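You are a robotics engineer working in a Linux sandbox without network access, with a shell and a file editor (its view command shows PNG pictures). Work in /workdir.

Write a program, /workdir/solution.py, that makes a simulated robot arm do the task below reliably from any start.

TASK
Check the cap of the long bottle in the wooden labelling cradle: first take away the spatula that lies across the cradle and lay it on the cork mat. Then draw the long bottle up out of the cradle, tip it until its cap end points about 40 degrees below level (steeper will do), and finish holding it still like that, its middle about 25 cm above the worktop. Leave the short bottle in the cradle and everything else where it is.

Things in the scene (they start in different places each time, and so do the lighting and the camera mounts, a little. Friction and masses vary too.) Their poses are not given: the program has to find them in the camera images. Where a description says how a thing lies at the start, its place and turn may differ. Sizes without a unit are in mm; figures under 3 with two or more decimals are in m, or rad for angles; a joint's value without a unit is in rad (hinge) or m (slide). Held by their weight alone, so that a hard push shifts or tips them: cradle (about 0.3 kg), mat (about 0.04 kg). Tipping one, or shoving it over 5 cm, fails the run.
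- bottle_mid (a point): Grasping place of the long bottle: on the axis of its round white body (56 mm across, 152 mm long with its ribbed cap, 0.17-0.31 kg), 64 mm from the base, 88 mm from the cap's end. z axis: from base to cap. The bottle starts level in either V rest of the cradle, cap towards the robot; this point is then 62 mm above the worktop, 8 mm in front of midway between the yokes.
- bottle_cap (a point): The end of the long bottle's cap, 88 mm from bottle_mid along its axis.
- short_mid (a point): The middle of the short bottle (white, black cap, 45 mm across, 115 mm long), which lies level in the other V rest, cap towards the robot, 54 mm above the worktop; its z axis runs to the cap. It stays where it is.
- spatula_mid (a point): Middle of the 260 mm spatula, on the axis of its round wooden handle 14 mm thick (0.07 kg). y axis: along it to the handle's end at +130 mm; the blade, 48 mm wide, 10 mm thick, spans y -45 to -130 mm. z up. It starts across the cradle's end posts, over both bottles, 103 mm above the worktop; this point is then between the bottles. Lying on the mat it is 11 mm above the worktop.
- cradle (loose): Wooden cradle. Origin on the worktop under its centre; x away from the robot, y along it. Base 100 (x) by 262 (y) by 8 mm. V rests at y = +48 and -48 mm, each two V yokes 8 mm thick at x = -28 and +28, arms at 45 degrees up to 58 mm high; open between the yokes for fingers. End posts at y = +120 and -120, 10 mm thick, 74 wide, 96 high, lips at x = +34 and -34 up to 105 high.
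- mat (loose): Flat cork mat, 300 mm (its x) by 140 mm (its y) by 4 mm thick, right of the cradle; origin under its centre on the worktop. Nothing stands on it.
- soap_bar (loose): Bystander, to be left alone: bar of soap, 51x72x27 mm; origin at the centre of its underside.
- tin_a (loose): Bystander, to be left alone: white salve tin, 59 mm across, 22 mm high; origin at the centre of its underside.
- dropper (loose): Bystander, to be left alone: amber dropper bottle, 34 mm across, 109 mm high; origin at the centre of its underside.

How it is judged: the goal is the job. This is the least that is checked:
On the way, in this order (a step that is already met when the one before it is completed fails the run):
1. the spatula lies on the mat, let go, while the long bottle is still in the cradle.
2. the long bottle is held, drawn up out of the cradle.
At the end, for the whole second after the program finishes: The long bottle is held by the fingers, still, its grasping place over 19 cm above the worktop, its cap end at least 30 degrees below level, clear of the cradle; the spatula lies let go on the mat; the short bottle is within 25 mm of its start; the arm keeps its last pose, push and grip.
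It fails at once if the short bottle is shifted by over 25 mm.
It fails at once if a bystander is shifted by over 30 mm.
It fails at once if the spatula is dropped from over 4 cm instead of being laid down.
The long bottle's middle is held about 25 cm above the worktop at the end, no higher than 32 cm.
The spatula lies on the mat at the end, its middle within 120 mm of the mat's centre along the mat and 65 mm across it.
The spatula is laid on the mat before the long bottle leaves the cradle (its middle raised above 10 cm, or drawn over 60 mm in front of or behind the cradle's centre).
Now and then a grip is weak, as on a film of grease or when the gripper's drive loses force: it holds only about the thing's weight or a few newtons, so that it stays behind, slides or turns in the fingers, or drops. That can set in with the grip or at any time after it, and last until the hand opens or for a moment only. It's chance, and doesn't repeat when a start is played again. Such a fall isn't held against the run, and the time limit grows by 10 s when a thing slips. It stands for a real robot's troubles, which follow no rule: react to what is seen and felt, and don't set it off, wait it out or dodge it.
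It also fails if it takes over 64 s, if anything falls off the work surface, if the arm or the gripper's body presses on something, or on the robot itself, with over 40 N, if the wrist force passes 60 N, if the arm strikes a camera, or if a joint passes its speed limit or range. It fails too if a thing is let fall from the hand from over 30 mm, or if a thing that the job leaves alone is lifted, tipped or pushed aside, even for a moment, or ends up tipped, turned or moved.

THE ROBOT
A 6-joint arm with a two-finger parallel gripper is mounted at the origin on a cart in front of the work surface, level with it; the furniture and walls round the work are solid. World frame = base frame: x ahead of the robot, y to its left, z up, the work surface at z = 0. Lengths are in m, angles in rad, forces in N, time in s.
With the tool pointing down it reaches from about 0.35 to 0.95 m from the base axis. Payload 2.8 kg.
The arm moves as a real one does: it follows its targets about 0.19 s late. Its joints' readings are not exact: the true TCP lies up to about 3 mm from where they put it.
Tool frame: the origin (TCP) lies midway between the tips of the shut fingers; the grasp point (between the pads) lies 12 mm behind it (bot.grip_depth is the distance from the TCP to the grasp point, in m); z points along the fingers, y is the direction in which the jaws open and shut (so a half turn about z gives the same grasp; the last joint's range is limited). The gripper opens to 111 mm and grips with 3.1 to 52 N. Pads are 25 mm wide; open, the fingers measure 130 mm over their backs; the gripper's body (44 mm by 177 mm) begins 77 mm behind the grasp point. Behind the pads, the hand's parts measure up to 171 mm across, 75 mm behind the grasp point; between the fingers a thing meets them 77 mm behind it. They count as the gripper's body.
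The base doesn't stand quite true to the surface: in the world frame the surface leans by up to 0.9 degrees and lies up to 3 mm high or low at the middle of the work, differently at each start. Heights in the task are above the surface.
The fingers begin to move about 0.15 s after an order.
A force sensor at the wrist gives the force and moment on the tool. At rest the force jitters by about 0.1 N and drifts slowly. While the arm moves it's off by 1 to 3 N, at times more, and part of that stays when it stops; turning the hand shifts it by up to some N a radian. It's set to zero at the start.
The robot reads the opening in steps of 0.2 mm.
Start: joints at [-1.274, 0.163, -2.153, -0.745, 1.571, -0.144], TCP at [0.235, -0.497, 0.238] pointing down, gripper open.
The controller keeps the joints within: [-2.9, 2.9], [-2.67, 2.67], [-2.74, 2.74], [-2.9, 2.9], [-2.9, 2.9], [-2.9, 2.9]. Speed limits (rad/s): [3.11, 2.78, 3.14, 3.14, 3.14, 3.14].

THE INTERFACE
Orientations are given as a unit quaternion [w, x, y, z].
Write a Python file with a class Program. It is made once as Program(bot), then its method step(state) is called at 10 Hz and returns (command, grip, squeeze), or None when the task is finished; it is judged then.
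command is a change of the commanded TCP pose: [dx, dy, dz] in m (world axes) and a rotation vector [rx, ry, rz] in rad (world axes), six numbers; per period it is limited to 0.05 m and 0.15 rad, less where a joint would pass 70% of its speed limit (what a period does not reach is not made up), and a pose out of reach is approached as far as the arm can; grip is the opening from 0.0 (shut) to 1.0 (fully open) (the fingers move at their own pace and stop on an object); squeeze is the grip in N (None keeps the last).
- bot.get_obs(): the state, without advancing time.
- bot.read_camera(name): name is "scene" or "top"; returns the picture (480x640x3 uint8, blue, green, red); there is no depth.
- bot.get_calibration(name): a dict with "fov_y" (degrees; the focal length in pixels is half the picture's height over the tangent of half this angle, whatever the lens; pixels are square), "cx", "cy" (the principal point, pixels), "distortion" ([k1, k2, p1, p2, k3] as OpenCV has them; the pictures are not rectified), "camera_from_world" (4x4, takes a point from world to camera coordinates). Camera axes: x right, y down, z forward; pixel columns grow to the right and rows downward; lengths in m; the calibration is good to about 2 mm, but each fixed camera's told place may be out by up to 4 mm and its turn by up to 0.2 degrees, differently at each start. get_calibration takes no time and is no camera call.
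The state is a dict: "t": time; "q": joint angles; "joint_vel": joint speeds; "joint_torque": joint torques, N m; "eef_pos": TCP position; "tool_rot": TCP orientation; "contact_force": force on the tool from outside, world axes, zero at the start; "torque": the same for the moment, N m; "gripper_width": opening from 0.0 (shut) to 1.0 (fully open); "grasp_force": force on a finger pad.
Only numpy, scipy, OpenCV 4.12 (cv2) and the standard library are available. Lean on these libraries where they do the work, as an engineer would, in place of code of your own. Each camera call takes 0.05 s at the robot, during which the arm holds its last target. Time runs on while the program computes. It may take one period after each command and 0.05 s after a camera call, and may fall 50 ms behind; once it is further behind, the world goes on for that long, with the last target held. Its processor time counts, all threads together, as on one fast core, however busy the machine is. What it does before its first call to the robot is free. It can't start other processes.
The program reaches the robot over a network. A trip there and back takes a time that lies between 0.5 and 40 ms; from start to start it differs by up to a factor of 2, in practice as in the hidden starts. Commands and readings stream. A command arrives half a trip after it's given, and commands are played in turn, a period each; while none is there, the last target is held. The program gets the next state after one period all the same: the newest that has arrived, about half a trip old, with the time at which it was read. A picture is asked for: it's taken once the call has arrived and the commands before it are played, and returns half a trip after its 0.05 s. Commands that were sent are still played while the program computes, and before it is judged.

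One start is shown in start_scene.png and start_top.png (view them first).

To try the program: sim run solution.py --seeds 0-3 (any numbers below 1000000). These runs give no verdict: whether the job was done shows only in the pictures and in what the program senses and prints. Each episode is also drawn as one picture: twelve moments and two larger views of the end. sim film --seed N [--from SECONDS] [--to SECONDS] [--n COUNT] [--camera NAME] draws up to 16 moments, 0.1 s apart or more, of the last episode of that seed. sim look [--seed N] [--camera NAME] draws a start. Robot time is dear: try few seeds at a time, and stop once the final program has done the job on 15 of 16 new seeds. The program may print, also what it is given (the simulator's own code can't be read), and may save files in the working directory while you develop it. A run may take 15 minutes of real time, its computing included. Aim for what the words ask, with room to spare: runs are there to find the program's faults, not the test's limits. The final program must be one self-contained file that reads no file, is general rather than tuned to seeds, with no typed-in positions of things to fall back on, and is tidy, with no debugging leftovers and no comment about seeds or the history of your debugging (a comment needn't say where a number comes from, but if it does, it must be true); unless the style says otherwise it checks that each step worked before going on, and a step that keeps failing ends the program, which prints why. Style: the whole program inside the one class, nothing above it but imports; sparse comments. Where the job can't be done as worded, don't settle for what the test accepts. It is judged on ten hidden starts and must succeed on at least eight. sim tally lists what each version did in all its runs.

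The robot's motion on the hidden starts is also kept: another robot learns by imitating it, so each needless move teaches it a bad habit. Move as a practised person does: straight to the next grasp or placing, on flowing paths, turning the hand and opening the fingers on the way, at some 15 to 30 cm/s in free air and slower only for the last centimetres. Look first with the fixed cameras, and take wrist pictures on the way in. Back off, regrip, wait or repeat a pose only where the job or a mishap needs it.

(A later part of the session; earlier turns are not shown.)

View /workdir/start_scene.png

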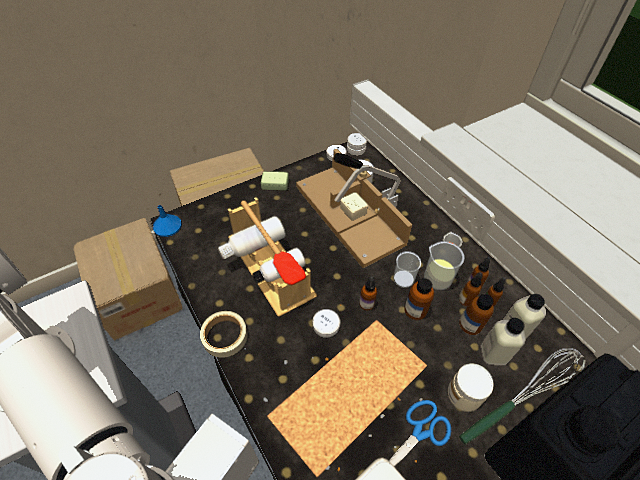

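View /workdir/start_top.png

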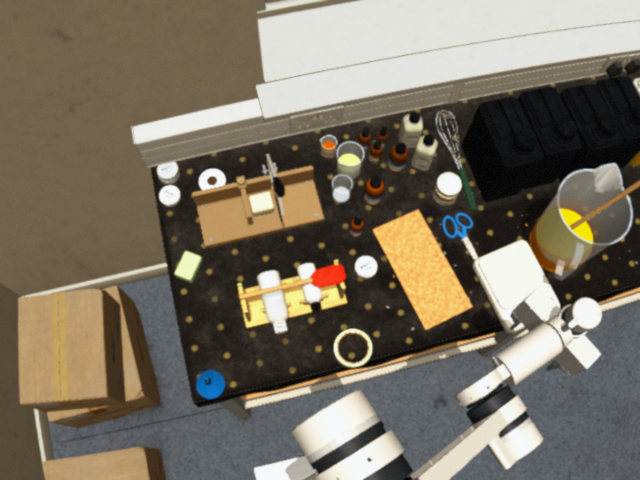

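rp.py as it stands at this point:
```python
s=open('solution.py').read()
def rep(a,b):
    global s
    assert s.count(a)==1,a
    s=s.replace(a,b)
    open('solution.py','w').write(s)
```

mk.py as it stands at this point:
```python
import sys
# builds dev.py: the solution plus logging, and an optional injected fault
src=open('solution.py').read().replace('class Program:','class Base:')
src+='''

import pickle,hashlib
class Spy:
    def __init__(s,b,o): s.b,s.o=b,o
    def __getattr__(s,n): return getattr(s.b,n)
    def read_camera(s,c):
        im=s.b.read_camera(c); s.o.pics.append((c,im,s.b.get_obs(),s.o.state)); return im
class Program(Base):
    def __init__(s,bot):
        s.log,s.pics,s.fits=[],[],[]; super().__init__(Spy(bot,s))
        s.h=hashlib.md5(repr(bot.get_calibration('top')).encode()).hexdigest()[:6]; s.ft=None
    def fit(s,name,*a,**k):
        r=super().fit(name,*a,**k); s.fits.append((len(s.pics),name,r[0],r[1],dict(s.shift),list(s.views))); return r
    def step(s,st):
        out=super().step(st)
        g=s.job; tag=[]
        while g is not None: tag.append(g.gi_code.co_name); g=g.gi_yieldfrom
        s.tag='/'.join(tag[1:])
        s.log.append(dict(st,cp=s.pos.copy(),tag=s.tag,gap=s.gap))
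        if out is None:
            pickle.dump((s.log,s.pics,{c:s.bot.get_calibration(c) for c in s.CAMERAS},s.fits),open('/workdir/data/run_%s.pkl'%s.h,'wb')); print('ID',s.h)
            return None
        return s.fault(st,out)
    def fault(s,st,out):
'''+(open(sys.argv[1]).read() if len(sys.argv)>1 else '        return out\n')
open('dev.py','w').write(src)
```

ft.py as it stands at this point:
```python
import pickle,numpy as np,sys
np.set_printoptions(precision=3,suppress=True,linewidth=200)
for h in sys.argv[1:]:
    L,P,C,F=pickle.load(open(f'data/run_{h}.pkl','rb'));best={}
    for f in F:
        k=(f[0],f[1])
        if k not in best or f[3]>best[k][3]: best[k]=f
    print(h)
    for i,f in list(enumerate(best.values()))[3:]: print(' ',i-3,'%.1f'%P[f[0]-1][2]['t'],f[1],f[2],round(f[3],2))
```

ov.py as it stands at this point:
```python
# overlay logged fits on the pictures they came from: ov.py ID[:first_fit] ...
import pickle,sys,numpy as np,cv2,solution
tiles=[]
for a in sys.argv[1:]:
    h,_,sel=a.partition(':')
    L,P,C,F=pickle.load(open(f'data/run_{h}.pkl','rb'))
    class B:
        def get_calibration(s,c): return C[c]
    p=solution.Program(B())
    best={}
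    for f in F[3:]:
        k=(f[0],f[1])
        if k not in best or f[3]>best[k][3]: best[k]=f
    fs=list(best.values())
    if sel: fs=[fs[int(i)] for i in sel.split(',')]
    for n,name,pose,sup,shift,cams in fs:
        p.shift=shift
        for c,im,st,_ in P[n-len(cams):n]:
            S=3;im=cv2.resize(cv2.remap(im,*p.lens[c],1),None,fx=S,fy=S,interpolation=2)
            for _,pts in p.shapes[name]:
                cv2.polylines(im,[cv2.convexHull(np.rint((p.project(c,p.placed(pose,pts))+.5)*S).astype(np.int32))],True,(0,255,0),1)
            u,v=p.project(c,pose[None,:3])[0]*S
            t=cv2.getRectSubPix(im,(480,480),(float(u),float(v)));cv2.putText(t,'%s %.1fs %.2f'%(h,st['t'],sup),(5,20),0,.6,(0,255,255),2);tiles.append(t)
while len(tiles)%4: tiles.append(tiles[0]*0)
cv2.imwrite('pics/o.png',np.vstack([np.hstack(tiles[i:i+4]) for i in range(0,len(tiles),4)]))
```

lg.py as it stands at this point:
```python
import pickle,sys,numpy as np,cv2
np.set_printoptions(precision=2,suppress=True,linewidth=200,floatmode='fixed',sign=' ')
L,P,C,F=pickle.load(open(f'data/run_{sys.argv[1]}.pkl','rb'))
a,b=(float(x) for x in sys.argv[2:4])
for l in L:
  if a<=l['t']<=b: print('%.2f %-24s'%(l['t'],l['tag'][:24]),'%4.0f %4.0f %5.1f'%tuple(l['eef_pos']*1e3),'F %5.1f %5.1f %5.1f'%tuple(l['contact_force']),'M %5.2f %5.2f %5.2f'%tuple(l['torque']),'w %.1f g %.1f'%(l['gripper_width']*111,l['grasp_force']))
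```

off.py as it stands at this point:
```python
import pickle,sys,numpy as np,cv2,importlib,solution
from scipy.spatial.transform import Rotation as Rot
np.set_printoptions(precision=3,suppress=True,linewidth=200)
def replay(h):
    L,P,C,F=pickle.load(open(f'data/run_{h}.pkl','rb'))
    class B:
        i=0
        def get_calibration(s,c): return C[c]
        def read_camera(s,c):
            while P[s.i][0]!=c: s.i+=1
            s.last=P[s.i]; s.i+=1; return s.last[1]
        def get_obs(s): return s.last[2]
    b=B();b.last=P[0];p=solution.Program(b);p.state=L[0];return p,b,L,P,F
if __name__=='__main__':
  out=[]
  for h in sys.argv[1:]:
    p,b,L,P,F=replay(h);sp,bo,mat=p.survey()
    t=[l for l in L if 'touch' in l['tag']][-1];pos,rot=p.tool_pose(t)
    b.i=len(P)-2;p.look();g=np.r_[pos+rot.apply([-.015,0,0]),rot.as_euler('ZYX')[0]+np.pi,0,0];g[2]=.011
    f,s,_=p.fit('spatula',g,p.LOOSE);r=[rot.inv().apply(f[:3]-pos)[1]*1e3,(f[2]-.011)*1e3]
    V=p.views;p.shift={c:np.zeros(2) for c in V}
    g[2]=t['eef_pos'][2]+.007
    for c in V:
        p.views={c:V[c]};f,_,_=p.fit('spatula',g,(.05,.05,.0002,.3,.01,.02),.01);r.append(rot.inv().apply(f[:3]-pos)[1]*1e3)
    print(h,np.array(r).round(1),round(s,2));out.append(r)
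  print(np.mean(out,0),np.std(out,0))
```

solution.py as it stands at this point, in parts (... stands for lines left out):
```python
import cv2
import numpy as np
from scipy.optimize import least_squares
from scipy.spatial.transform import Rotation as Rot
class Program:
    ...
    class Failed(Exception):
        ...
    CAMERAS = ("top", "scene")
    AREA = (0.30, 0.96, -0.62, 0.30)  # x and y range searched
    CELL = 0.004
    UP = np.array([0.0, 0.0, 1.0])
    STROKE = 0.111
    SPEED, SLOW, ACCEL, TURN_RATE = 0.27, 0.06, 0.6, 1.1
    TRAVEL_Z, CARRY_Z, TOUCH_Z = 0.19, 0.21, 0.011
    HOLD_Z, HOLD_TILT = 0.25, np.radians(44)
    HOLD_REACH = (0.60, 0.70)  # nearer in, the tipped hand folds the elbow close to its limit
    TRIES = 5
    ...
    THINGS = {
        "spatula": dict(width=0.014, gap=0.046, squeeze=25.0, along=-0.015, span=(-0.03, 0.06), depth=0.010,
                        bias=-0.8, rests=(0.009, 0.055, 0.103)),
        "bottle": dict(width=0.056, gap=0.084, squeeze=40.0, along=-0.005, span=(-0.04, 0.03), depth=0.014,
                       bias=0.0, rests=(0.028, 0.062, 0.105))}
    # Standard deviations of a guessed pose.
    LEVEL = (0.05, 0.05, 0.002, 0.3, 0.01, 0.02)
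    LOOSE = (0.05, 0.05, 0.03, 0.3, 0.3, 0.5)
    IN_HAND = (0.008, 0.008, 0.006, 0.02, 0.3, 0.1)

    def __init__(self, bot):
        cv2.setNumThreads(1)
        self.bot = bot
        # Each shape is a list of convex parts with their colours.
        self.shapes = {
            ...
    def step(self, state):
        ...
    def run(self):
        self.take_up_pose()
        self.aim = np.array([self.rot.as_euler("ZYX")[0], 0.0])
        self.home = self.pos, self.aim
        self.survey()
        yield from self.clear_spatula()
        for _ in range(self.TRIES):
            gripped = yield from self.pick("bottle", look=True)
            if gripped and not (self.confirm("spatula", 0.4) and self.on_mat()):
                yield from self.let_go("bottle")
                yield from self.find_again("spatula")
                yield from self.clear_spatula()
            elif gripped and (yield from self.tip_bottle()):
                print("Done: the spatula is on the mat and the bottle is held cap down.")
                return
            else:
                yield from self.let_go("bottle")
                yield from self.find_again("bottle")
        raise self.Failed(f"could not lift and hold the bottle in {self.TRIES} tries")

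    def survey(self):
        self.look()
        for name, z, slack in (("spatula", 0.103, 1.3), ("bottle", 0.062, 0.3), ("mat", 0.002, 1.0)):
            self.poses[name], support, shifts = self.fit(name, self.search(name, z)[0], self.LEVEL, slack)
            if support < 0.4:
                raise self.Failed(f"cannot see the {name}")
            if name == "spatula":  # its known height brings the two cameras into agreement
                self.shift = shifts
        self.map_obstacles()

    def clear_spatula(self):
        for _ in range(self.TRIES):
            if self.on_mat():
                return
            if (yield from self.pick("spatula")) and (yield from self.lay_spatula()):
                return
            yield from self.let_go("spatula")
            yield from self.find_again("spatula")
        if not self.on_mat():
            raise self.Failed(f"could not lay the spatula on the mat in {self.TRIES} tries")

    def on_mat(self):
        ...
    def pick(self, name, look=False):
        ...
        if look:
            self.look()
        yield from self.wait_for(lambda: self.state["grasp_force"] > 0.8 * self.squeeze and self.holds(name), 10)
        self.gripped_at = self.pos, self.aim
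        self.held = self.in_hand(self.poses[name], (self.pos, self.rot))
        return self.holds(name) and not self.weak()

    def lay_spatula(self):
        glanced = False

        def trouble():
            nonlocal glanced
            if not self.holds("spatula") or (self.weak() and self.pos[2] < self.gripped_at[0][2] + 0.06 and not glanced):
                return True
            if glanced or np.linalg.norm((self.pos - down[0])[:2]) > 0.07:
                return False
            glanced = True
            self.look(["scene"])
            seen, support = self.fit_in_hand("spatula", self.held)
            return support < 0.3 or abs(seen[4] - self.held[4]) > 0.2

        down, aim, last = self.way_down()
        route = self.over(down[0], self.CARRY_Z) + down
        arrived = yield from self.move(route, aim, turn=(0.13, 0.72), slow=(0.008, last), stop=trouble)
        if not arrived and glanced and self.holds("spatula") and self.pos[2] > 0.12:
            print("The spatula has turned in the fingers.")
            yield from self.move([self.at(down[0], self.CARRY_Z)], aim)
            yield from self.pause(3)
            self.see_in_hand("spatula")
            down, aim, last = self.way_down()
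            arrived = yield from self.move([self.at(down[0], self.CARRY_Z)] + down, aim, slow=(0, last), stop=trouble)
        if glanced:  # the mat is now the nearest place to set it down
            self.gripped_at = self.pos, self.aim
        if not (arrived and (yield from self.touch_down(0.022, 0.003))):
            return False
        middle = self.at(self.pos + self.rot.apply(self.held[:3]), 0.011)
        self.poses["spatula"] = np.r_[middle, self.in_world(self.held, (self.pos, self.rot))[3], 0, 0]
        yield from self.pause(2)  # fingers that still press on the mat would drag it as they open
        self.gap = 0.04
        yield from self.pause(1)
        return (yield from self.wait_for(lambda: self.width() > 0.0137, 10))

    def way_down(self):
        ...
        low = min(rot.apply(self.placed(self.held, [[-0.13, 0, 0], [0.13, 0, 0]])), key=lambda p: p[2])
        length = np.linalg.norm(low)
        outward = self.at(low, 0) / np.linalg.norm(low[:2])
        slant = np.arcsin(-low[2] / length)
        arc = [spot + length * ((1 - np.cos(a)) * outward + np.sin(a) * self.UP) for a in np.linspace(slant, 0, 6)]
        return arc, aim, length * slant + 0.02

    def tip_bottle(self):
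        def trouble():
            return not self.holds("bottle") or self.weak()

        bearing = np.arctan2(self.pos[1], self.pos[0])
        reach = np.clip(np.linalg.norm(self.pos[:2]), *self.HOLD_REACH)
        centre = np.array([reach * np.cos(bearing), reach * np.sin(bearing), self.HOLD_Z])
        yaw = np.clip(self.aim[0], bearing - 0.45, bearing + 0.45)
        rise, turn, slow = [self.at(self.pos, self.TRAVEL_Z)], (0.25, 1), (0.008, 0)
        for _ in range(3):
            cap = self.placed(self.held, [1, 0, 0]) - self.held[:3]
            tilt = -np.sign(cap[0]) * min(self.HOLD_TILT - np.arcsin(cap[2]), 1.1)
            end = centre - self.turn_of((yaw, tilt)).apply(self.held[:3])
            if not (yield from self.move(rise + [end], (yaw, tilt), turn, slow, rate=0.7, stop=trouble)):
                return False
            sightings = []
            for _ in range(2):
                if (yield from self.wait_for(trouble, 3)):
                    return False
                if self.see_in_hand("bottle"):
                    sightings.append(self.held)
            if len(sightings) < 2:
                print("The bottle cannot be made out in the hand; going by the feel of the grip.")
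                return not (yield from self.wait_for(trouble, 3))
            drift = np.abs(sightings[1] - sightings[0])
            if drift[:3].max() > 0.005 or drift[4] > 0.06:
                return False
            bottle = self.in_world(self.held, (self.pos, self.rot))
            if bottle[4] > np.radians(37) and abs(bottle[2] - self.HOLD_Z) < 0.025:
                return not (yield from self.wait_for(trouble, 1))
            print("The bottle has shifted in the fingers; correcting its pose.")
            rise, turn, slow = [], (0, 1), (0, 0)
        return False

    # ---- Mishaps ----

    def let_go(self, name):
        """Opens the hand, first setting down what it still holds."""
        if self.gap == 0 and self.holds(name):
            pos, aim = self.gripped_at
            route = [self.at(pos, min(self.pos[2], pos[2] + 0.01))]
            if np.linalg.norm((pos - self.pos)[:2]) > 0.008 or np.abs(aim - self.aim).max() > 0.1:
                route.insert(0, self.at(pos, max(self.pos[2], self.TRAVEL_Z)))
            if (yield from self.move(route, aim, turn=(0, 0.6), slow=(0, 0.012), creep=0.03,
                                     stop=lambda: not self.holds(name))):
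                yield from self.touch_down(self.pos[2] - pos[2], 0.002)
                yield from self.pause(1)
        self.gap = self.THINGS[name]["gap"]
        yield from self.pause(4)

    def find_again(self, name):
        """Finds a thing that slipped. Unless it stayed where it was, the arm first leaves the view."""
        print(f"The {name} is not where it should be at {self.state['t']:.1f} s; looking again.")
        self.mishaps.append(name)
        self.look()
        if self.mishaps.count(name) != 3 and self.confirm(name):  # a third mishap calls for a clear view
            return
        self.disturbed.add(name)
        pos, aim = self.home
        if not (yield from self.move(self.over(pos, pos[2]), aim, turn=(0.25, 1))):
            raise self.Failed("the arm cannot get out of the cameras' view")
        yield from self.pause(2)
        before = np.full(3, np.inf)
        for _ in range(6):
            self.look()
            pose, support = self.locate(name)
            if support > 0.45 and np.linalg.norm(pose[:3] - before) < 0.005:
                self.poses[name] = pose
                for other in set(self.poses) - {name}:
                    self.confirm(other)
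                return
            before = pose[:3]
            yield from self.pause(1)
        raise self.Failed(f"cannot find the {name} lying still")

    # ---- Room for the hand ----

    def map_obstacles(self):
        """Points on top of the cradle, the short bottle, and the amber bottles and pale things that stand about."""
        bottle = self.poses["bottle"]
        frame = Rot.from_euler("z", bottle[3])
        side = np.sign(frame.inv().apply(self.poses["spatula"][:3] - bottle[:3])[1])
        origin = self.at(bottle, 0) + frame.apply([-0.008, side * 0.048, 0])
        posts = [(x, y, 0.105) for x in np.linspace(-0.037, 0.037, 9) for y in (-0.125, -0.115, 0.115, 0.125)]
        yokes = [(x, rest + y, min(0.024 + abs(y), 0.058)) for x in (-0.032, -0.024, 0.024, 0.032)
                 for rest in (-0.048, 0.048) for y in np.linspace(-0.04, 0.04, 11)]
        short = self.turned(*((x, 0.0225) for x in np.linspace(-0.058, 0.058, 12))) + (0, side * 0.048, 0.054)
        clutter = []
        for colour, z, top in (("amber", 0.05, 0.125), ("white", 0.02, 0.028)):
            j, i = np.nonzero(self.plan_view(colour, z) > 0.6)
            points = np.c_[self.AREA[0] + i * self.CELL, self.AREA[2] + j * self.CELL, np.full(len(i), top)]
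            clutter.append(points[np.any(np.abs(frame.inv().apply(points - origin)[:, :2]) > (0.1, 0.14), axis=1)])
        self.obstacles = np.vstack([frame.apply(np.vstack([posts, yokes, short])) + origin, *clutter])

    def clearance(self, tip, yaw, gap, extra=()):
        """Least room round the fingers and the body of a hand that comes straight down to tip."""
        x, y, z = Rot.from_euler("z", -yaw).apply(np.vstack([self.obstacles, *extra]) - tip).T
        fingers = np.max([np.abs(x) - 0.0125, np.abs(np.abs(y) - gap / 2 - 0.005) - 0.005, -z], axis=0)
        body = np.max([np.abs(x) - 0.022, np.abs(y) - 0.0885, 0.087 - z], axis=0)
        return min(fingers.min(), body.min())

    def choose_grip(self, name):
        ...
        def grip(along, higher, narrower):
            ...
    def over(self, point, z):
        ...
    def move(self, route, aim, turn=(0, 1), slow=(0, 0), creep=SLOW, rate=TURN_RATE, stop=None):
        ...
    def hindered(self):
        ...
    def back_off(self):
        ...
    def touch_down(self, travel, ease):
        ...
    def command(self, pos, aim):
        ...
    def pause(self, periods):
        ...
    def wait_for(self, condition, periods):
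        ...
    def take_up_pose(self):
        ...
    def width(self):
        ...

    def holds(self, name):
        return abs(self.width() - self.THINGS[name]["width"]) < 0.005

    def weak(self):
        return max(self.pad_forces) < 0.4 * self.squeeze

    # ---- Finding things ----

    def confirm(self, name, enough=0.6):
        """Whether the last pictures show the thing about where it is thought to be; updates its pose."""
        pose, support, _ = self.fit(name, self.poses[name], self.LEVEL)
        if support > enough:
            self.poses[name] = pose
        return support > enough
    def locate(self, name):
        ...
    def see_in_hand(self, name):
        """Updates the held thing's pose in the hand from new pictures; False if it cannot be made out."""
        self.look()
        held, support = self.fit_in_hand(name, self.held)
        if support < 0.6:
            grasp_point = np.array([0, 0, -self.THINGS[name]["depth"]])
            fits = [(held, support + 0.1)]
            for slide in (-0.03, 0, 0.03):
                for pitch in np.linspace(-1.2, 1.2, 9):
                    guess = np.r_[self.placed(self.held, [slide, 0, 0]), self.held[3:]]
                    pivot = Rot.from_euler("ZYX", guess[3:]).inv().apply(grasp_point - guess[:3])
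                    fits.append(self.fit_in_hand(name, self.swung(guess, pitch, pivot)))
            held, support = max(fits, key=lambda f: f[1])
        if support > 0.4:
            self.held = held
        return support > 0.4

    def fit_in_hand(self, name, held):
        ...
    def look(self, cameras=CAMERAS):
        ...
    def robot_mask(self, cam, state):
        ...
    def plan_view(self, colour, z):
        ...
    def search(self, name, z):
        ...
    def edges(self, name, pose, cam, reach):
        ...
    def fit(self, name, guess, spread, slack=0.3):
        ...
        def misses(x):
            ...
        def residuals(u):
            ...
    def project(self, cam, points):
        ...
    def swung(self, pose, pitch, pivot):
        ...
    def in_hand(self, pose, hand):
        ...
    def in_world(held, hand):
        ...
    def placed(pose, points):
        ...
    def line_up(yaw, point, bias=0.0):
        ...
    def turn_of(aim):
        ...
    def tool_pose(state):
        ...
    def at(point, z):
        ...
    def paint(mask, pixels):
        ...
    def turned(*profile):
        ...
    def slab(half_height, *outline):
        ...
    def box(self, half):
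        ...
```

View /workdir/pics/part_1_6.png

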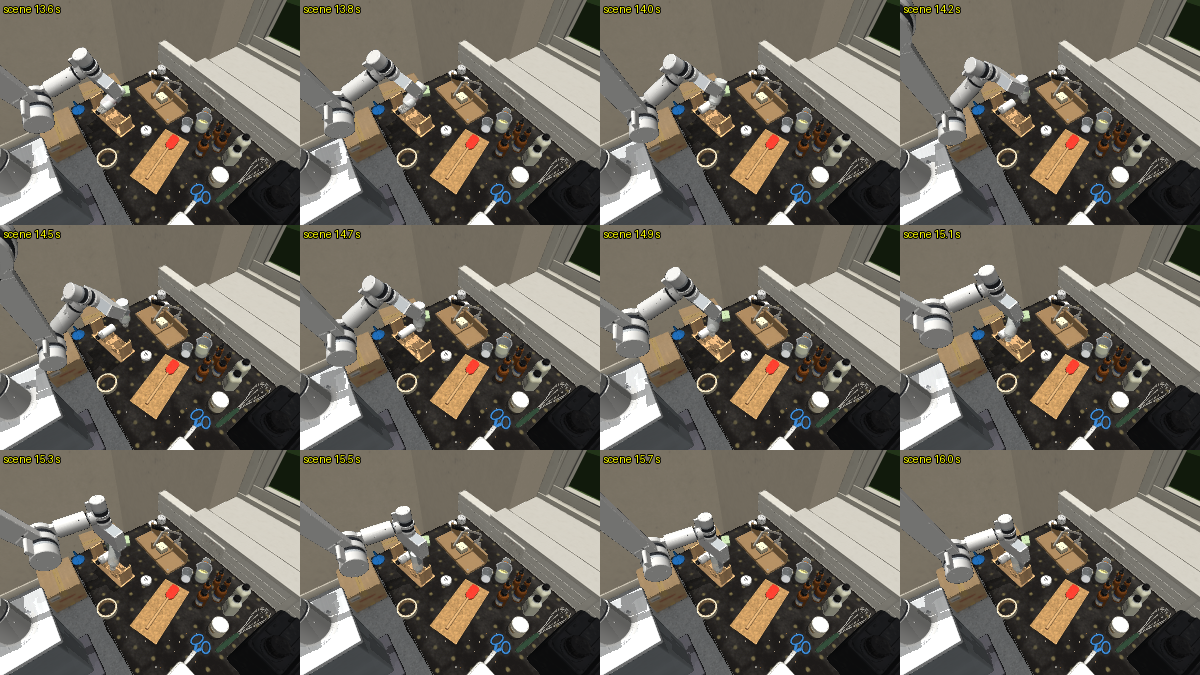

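```bash
cd /workdir; python3 - <<'E'
import rp
from rp import rep
s=rp.s
a=s.index('    def tip_bottle(self):'); b=s.index('    # ---- Mishaps ----')
rep(s[a:b],'''    def tip_bottle(self):
        """Lifts and tips the bottle, and checks by sight that it stays still at the right slant and height."""
        origin, origin_aim = self.gripped_at
        bearing = np.arctan2(origin[1], origin[0])
        reach = np.clip(np.linalg.norm(origin[:2]), *self.HOLD_REACH)
        centre = np.array([reach * np.cos(bearing), reach * np.sin(bearing), self.HOLD_Z])
        yaw = np.clip(origin_aim[0], bearing - 0.45, bearing + 0.45)
        way, first_pitch = -np.sign(np.cos(self.held[3])), self.held[4]
        rise, turn, slow = [self.at(origin, self.TRAVEL_Z)], (0.25, 1), (0.008, 0)
        for _ in range(self.TRIES):
            lack = max(0, self.HOLD_TILT - self.held_pose()[4])
            aim = yaw, np.clip(self.aim[1] + way * lack, -1.1, 1.1)
            end = centre - self.turn_of(aim).apply(self.held[:3])
            if not (yield from self.move(rise + [end], aim, turn, slow, rate=0.7, stop=lambda: self.losing("bottle"))):
                return False
            rise, turn, slow = [], (0, 1), (0, 0)
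            still = yield from self.watch_bottle()
            if not self.holds("bottle"):
                return False
            bottle = self.held_pose()
            if still and bottle[4] > np.radians(37) and abs(bottle[2] - self.HOLD_Z) < 0.025:
                return True
            print("The bottle has shifted in the fingers." if still else "The bottle is creeping in the fingers.")
            if not still and abs(self.held[4] - first_pitch) < 0.3:
                yield from self.move([self.at(origin, self.TRAVEL_Z)], origin_aim, rate=0.7)
                yield from self.pause(2)
                self.see_in_hand("bottle")
                if abs(self.held[4] - first_pitch) < 0.3:  # still level enough to go back for a new grip
                    return False
        raise self.Failed("the bottle does not keep still in the fingers")

    def watch_bottle(self):
        """Whether the bottle comes to rest in the hand; a grip that feels weak is watched for longer."""
        before = None
        for _ in range(4):
            periods = 3 if before is None or not self.weak() else 8
            if (yield from self.wait_for(lambda: not self.holds("bottle"), periods)):
                return False
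            if not self.see_in_hand("bottle"):
                print("The bottle cannot be made out in the hand; going by the feel of the grip.")
            ends = self.placed(self.held, [[-0.064, 0, 0], [0.064, 0, 0]])
            if before is not None and np.abs(ends - before).max() < 0.004:
                yield from self.pause(1)
                return True
            before = ends
        return False

''')
rep('''            if not self.holds("spatula") or (self.weak() and self.pos[2] < self.gripped_at[0][2] + 0.04 and not glanced):'''.replace('0.04','0.06'),
'''            if not self.holds("spatula") or (self.losing("spatula") and not glanced):''')
rep('''self.in_world(self.held, (self.pos, self.rot))[3], 0, 0]''','''self.held_pose()[3], 0, 0]''')
rep('''    # ---- Finding things ----
''','''    def losing(self, name):
        """The thing is gone, or the grip has weakened while it can still be put straight back."""
        return not self.holds(name) or (self.weak() and self.pos[2] < self.gripped_at[0][2] + 0.06)

    def held_pose(self):
        return self.in_world(self.held, (self.pos, self.rot))

    # ---- Finding things ----
''')
rep('''turn=(0, 0.6), slow=(0, 0.012), creep=0.03,''','''turn=(0, 0.6), slow=(0, 0.03), creep=0.03,''')
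rep('''        self.map_obstacles()
''','''        self.map_cradle()
        self.map_obstacles()
''')
rep('''                    self.confirm(other)
''','''                    self.confirm(other)
                self.map_obstacles()
''')
s=rp.s
a=s.index('        clutter = []'); b=s.index('    def clearance(')
rep(s[a:b],'''        self.cradle = frame, origin, frame.apply(np.vstack([posts, yokes, short])) + origin

    def map_obstacles(self):
        """The cradle's points, and points on top of the amber bottles and pale things that stand about."""
        frame, origin, self.obstacles = self.cradle
        bottle = self.poses["bottle"]
        for colour, z, top in (("amber", 0.05, 0.125), ("white", 0.02, 0.028)):
            j, i = np.nonzero(self.plan_view(colour, z) > 0.6)
            points = np.c_[self.AREA[0] + i * self.CELL, self.AREA[2] + j * self.CELL, np.full(len(i), top)]
            from_cradle = np.abs(frame.inv().apply(points - origin))[:, :2]
            from_bottle = np.abs(Rot.from_euler("z", -bottle[3]).apply(points - bottle[:3]))[:, :2]
            apart = np.any(from_cradle > (0.08, 0.14), axis=1) & np.any(from_bottle > (0.1, 0.036), axis=1)
            self.obstacles = np.vstack([self.obstacles, points[apart]])

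''')
rep('''    def map_obstacles(self):
        """Points on top of the cradle, the short bottle, and the amber bottles and pale things that stand about."""''','''    def map_cradle(self):
        """Points on top of the cradle and the short bottle, from where the long bottle and the spatula lie."""''')
E
cat > f2.txt <<'E'
        kind={'9e06d1':'b1','a42e87':'st','47e0da':'bw','59bc5f':'bw'}.get(s.h)
        z,y=st['eef_pos'][2],st['eef_pos'][1]
        if kind=='st':
            if 'lay_spatula' in s.tag and st['t']<6.2:
                s.pad_forces[-1]=25; return out[0],out[1],3.1
            return out
        hit={'b1':'tip_bottle' in s.tag and z>.16,'bw':'tip_bottle' in s.tag and z>(.2 if s.h=='59bc5f' else .1)}[kind]
        if hit and s.ft is None: s.ft=st['t']; print('FAULT',kind,st['t'])
        if s.ft is None: return out
        if kind=='bw':
            if out[1]>0: s.ft=-99
            return out[0],out[1],(3.1 if s.ft>0 else out[2])
        if kind=='b1' and st['t']<s.ft+.25: return out[0],.06/.111,out[2]
        return out
    def choose_grip(s,name):
        s.THINGS['spatula']['along']=.085 if s.h=='a42e87' and s.state['t']<3 else -.015
        return super().choose_grip(name)
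E
python3 mk.py f2.txt; sim run dev.py --seeds 2,4,6,7;python3 ft.py 9e06d1 a42e87 59bc5f 47e0da
```

```text
seed 2: ran (29.52 s, 1.49 s of it while the program computed)
  peaks (forces smoothed over 0.04 s; joint_speed as a share of its limit): {'wrist_N': 17.73, 'joint_speed': 0.55}
  printed:
    FAULT b1 13.825
    The bottle is not where it should be at 14.8 s; looking again.
    Done: the spatula is on the mat and the bottle is held cap down.
    ID 9e06d1
seed 4: ran (19.11 s, 0.78 s of it while the program computed)
  peaks (forces smoothed over 0.04 s; joint_speed as a share of its limit): {'wrist_N': 26.33, 'joint_speed': 0.48}
  printed:
    The spatula has turned in the fingers.
    Done: the spatula is on the mat and the bottle is held cap down.
    ID a42e87
seed 6: ran (17.72 s, 0.88 s of it while the program computed)
  peaks (forces smoothed over 0.04 s; joint_speed as a share of its limit): {'wrist_N': 16.05, 'joint_speed': 0.43}
  printed:
    FAULT bw 13.8167
    Done: the spatula is on the mat and the bottle is held cap down.
    ID 59bc5f
seed 7: ran (18.3 s, 0.91 s of it while the program computed)
  peaks (forces smoothed over 0.04 s; joint_speed as a share of its limit): {'wrist_N': 14.73, 'joint_speed': 0.43}
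  printed:
    FAULT bw 13.6917
    Done: the spatula is on the mat and the bottle is held cap down.
    ID 47e0da
seed 2 drawn, picture: /workdir/pics/film_50_2.png
seed 4 drawn, picture: /workdir/pics/film_50_4.png
seed 6 drawn, picture: /workdir/pics/film_50_6.png
seed 7 drawn, picture: /workdir/pics/film_50_7.png
4 run
9e06d1
  0 6.3 spatula [ 0.525 -0.204  0.217  2.723 -0.013  0.127] 0.88
  1 12.5 spatula [ 0.535 -0.306  0.01  -3.112 -0.006  0.005] 0.75
  2 15.0 bottle [0.518 0.045 0.061 2.954 0.003 0.005] 0.0
  3 18.3 bottle [ 0.62  -0.092  0.025 -0.365 -0.006 -0.47 ] 0.91
  4 19.1 bottle [ 0.62  -0.093  0.025 -0.358  0.002 -0.048] 0.91
  5 19.1 spatula [ 0.535 -0.303  0.009 -3.142 -0.011  0.011] 0.76
  6 19.1 mat [ 0.528 -0.31   0.     0.019 -0.003 -0.023] 0.9
  7 24.9 spatula [ 0.535 -0.306  0.009 -3.115 -0.015  0.016] 0.81
  8 27.6 bottle [ 0.599 -0.074  0.258 -0.364  0.793 -0.006] 0.81
  9 28.1 bottle [ 0.598 -0.077  0.257 -0.371  0.797 -0.009] 0.81
a42e87
  0 7.1 spatula [ 0.546 -0.245  0.22   2.904 -0.187  0.004] 0.04
  1 8.3 spatula [ 0.466 -0.34   0.141  3.111 -1.164  0.012] 0.18
  2 14.6 spatula [ 0.528 -0.339  0.01   3.139 -0.005  0.002] 0.7
  3 17.2 bottle [0.596 0.048 0.251 2.955 0.785 0.042] 0.83
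  4 17.7 bottle [0.597 0.048 0.252 2.952 0.784 0.002] 0.81
59bc5f
  0 6.5 spatula [ 0.565 -0.174  0.221 -3.104 -0.003  0.035] 0.61
  1 12.2 spatula [ 0.596 -0.28   0.01  -2.783 -0.006  0.   ] 0.85
  2 14.8 bottle [ 0.608  0.017  0.237 -2.951  1.532 -0.005] 0.84
  3 16.3 bottle [ 0.609  0.016  0.236 -2.979  1.53  -0.041] 0.84
47e0da
  0 6.7 spatula [ 0.562 -0.206  0.22   3.014 -0.02   0.07 ] 0.57
  1 12.8 spatula [ 0.58  -0.32   0.009 -2.932 -0.009  0.002] 0.74
  2 15.4 bottle [ 0.617  0.003  0.236 -0.007  1.105  3.207] 0.81
  3 16.9 bottle [ 0.616  0.001  0.238 -0.002  1.104 -3.044] 0.84
```

```bash
cd /workdir; sim film --seed 4 --from 5.5 --to 11 --n 12; python3 ov.py a42e87:0,1 59bc5f:3 47e0da:3; python3 lg.py a42e87 6.8 11.4
```

View /workdir/pics/o.png

```text
picture: /workdir/pics/part_2_4.png
6.89 clear_spatula/lay_spatul  475 -193 209.0 F   1.3   2.2   0.0 M  0.03  0.01 -0.01 w 13.0 g 25.0
6.99 clear_spatula/lay_spatul  468 -214 210.0 F   3.7   0.9   0.1 M  0.05  0.01 -0.01 w 13.0 g 25.0
7.18 clear_spatula/lay_spatul  456 -256 209.6 F   0.6  -1.7  -0.7 M -0.09  0.04 -0.00 w 13.0 g 25.0
7.28 clear_spatula/lay_spatul  453 -265 208.4 F   1.3  -0.2  -0.4 M -0.02  0.03  0.01 w 13.0 g 25.0
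7.38 clear_spatula/lay_spatul  452 -272 209.2 F   0.1  -0.1  -0.8 M  0.05  0.04  0.00 w 13.0 g 25.0
7.48 clear_spatula/lay_spatul  451 -281 210.6 F   0.1   0.2   0.2 M  0.05  0.01 -0.01 w 13.0 g 25.0
7.58 clear_spatula/lay_spatul  448 -295 211.2 F  -0.1  -0.0  -0.5 M  0.03 -0.01 -0.01 w 13.0 g 25.0
7.68 clear_spatula/lay_spatul  443 -309 211.0 F   1.5   0.3   0.2 M -0.02  0.03  0.01 w 13.0 g 25.0
7.78 clear_spatula/lay_spatul  439 -322 211.0 F   0.9  -0.9  -0.0 M -0.02  0.02 -0.00 w 13.0 g 25.0
7.88 clear_spatula/lay_spatul  436 -331 210.9 F   2.9  -0.1  -0.2 M -0.02  0.03  0.01 w 13.0 g 25.0
7.98 clear_spatula/lay_spatul  435 -336 210.7 F   0.4   0.8  -0.9 M -0.01  0.03  0.00 w 13.0 g 25.0
8.08 clear_spatula/lay_spatul  435 -337 210.7 F   0.5  -0.0  -1.0 M -0.01  0.03 -0.01 w 13.0 g 25.0
8.82 clear_spatula/lay_spatul  434 -338 210.6 F   0.6   0.3  -0.9 M  0.01  0.03  0.01 w 13.0 g 25.0
8.92 clear_spatula/lay_spatul  434 -338 210.0 F   0.7   0.8  -0.6 M -0.02  0.04 -0.01 w 13.0 g 25.0
9.02 clear_spatula/lay_spatul  435 -339 207.8 F   0.6   0.3  -1.0 M  0.04  0.07  0.01 w 13.0 g 25.0
9.12 clear_spatula/lay_spatul  437 -341 202.2 F   0.8  -1.4   1.6 M -0.02  0.01 -0.00 w 13.0 g 25.0
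9.22 clear_spatula/lay_spatul  437 -341 188.2 F  -4.3  -2.4   6.7 M -0.19  0.56  0.02 w 13.0 g 25.0
9.32 clear_spatula/lay_spatul  438 -341 169.9 F  -0.1   0.8   5.2 M  0.09 -0.07  0.02 w 13.0 g 25.0
9.42 clear_spatula/lay_spatul  438 -342 145.7 F  -0.2   1.4   2.6 M  0.04 -0.18 -0.00 w 13.0 g 25.0
9.52 clear_spatula/lay_spatul  438 -341 118.7 F   1.5  -1.1   2.3 M  0.03 -0.23 -0.01 w 13.0 g 25.0
9.62 clear_spatula/lay_spatul  438 -341  91.5 F   0.7  -0.9   2.0 M -0.00 -0.21  0.01 w 13.0 g 25.0
9.72 clear_spatula/lay_spatul  437 -340  66.2 F   0.1   0.5   3.0 M -0.00 -0.20 -0.02 w 13.0 g 25.0
9.82 clear_spatula/lay_spatul  436 -339  45.3 F   0.2  -1.1   0.7 M -0.02 -0.20 -0.01 w 13.0 g 25.0
9.92 clear_spatula/lay_spatul  434 -338  30.0 F  -0.3  -1.3   1.2 M -0.04 -0.20 -0.06 w 13.0 g 25.0
10.02 clear_spatula/lay_spatul  434 -337  20.5 F  -0.4  -1.0   0.6 M -0.06 -0.19 -0.06 w 13.0 g 25.0
10.12 clear_spatula/lay_spatul  433 -337  15.1 F  -0.3  -0.1   0.5 M -0.05 -0.21 -0.05 w 13.0 g 25.0
10.22 clear_spatula/lay_spatul  433 -337  12.1 F   0.1   0.7   1.6 M -0.04 -0.20 -0.06 w 13.0 g 25.0
10.32 clear_spatula/lay_spatul  434 -337  11.0 F  -0.2   0.1   0.7 M  0.02 -0.20  0.02 w 13.0 g 25.0
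10.42 clear_spatula/lay_spatul  435 -338  10.0 F  -0.5   0.5   1.1 M  0.06 -0.22  0.05 w 13.0 g 25.0
10.52 clear_spatula/lay_spatul  435 -338   9.0 F  -3.6   2.8  13.4 M  0.54  0.50  0.06 w 13.0 g 31.8
10.62 clear_spatula/lay_spatul  436 -339   8.9 F  -5.6   4.8  24.4 M  0.96  0.95  0.16 w 13.0 g 37.0
10.72 clear_spatula/lay_spatul  436 -339   8.9 F  -5.6   4.5  24.7 M  0.93  1.00  0.17 w 13.0 g 37.2
10.82 clear_spatula/lay_spatul  436 -339   9.3 F   0.8   0.1   0.8 M  0.03 -0.36  0.03 w 13.0 g 25.1
10.92 clear_spatula/lay_spatul  436 -339  10.2 F   0.8   0.6   0.4 M  0.03 -0.29  0.01 w 13.0 g 25.0
11.02 clear_spatula/lay_spatul  436 -339  11.6 F   0.4   0.5   0.7 M  0.01 -0.09  0.01 w 13.0 g 10.8
11.12 pick/move                 436 -339  12.6 F   0.2   0.1   0.4 M  0.02  0.00  0.01 w 21.4 g 0.0
11.22 pick/move                 436 -339  13.1 F   0.4   0.1   0.3 M -0.01 -0.00  0.00 w 33.4 g 0.0
11.32 pick/move                 436 -339  13.5 F   0.2   0.1  -0.6 M  0.00 -0.00  0.02 w 39.4 g 0.0
```

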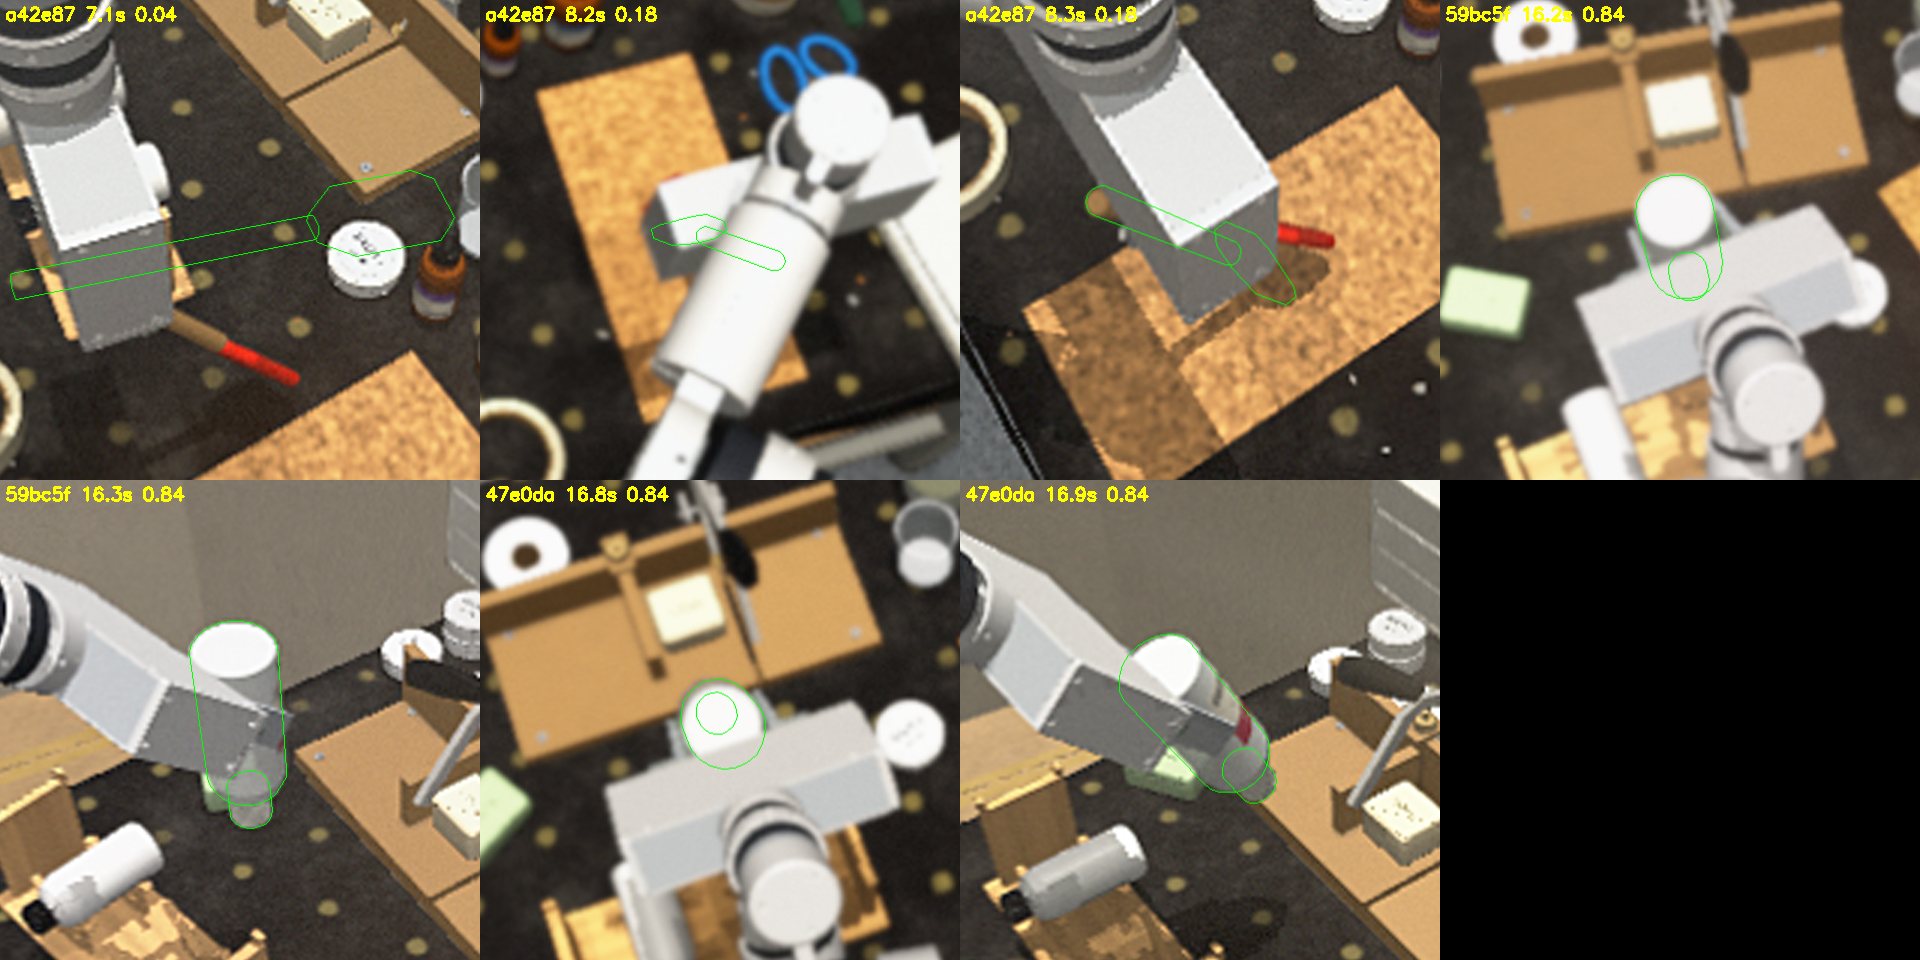

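```bash
cd /workdir; python3 - <<'E'
from rp import rep
rep('''            for slide in (-0.03, 0, 0.03):
                for pitch in np.linspace(-1.2, 1.2, 9):''','''            for slide, count in ((0, 21), (-0.03, 9), (0.03, 9)):
                for pitch in np.linspace(-1.3, 1.3, count):''')
rep('''held cap down.")
''','''held cap down"
                      + (", though the grip feels weak." if self.weak() else "."))
''')
E
cat > v.py <<'E'
from off import *
p,b,L,P,F=replay('a42e87');p.survey();p.THINGS['spatula']['along']=.085
g,yaw,_=p.choose_grip('spatula');p.held=p.in_hand(p.poses['spatula'],(g,p.turn_of((yaw,0))));print(p.held)
b.i=3;b.last=P[3];print(p.see_in_hand('spatula'),p.held,p.fit_in_hand('spatula',p.held)[1]);print(p.way_down())
for pit in np.linspace(-1.3,-.5,9):
    h=p.in_hand(p.poses['spatula'],(g,p.turn_of((yaw,0))));pv=Rot.from_euler("ZYX", h[3:]).inv().apply([0,0,-.01]-h[:3]);print(round(pit,2),p.fit_in_hand('spatula',p.swung(h,pit,pv)))
E
python3 v.py
```

```text
[ 0.085  0.    -0.01   3.142 -0.005 -3.138]
False [ 0.085  0.    -0.01   3.142 -0.005 -3.138] 0.03125
([array([ 0.434, -0.338,  0.011])], array([-0.021,  0.   ]), 0.012)
-1.3 (array([ 0.023,  0.   ,  0.072, -3.13 ,  1.295, -3.13 ]), np.float64(0.0))
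-1.2 (array([ 0.031,  0.002,  0.069, -3.134,  1.166, -3.132]), np.float64(0.18181818181818182))
-1.1 (array([ 0.039,  0.002,  0.066, -3.136,  1.097, -3.134]), np.float64(0.12))
-1.0 (array([ 0.05 , -0.009,  0.06 ,  3.137,  1.038, -3.037]), np.float64(0.3142857142857143))
-0.9 (array([ 0.055,  0.   ,  0.057, -3.141,  0.949, -3.137]), np.float64(0.15384615384615385))
-0.8 (array([ 0.055,  0.002,  0.052, -3.141,  0.944,  3.133]), np.float64(0.15873015873015872))
-0.7 (array([ 0.067,  0.001,  0.045, -3.14 ,  0.83 , -3.138]), np.float64(0.02247191011235955))
-0.6 (array([ 0.072, -0.005,  0.036, -3.139,  0.67 , -3.138]), np.float64(0.027522935779816515))
-0.5 (array([ 0.075,  0.007,  0.026, -3.14 , -0.003, -3.139]), np.float64(0.07894736842105263))
```

```bash
cd /workdir; python3 - <<'E'
from rp import rep
rep('IN_HAND = (0.008, 0.008, 0.006, 0.02, 0.3, 0.1)','IN_HAND = (0.008, 0.008, 0.006, 0.02, 0.3, 0.5)')
E
python3 v.py; cat >> v.py <<'E'
h0=p.in_hand(p.poses['spatula'],(g,p.turn_of((yaw,0))));pv=Rot.from_euler("ZYX", h0[3:]).inv().apply([0,0,-.01]-h0[:3])
r=[]
for pit in np.linspace(-1.3,-.7,7):
  for roll in(-1.2,-.6,0,.6,1.2):
    h=p.swung(h0,pit,pv);h[5]+=roll;f=p.fit_in_hand('spatula',h);r.append((round(f[1],2),round(pit,2),roll,tuple(f[0].round(3).tolist())))
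for x in sorted(r)[::-1][:6]:print(x)
cv2.imwrite('pics/o.png',cv2.resize(np.hstack([(p.views['scene'][k][200:420,250:500]*255).astype(np.uint8) for k in('red','warm','robot')]),None,fx=2,fy=2))
E
python3 v.py | tail -6
```

View /workdir/pics/o.png

```text
[ 0.085  0.    -0.01   3.142 -0.005 -3.138]
True [ 0.044 -0.001  0.064  3.135  1.052 -2.372] 0.6774193548387096
([array([ 0.574, -0.34 ,  0.188]), array([ 0.541, -0.34 ,  0.162]), array([ 0.513, -0.34 ,  0.13 ]), array([ 0.492, -0.339,  0.094]), array([ 0.479, -0.339,  0.053]), array([ 0.475, -0.339,  0.011])], array([-0.021,  0.   ]), np.float64(0.23216809401211674))
-1.3 (array([ 0.023,  0.   ,  0.072, -3.13 ,  1.295, -3.13 ]), np.float64(0.0))
-1.2 (array([ 0.031,  0.002,  0.069, -3.134,  1.165, -3.12 ]), np.float64(0.18181818181818182))
-1.1 (array([ 0.039,  0.002,  0.066, -3.136,  1.097, -3.127]), np.float64(0.12))
-1.0 (array([ 0.044, -0.001,  0.063,  3.135,  1.05 , -2.431]), np.float64(0.6875))
-0.9 (array([0.055, 0.   , 0.057, 3.141, 0.947, 3.133]), np.float64(0.15384615384615385))
-0.8 (array([ 0.057,  0.002,  0.052, -3.141,  0.928,  2.901]), np.float64(0.14492753623188406))
-0.7 (array([ 0.067,  0.001,  0.045, -3.14 ,  0.831,  3.139]), np.float64(0.03333333333333333))
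-0.6 (array([ 0.072, -0.005,  0.036, -3.139,  0.67 , -3.138]), np.float64(0.027522935779816515))
-0.5 (array([ 0.078,  0.007,  0.026, -3.14 , -0.003,  3.132]), np.float64(0.09649122807017543))
(np.float64(0.7), np.float64(-1.0), -1.2, (0.044, -0.0, 0.063, 3.136, 1.054, 0.8))
(np.float64(0.69), np.float64(-1.0), 1.2, (0.044, -0.0, 0.063, 3.135, 1.054, -2.35))
(np.float64(0.69), np.float64(-1.0), 0, (0.044, -0.001, 0.063, 3.135, 1.05, -2.431))
(np.float64(0.69), np.float64(-1.1), 1.2, (0.044, -0.001, 0.066, 3.138, 1.052, -2.342))
(np.float64(0.68), np.float64(-1.0), 0.6, (0.044, -0.0, 0.063, 3.137, 1.055, -2.36))
(np.float64(0.68), np.float64(-1.1), 0.6, (0.043, 0.0, 0.066, -3.139, 1.061, -2.251))
```

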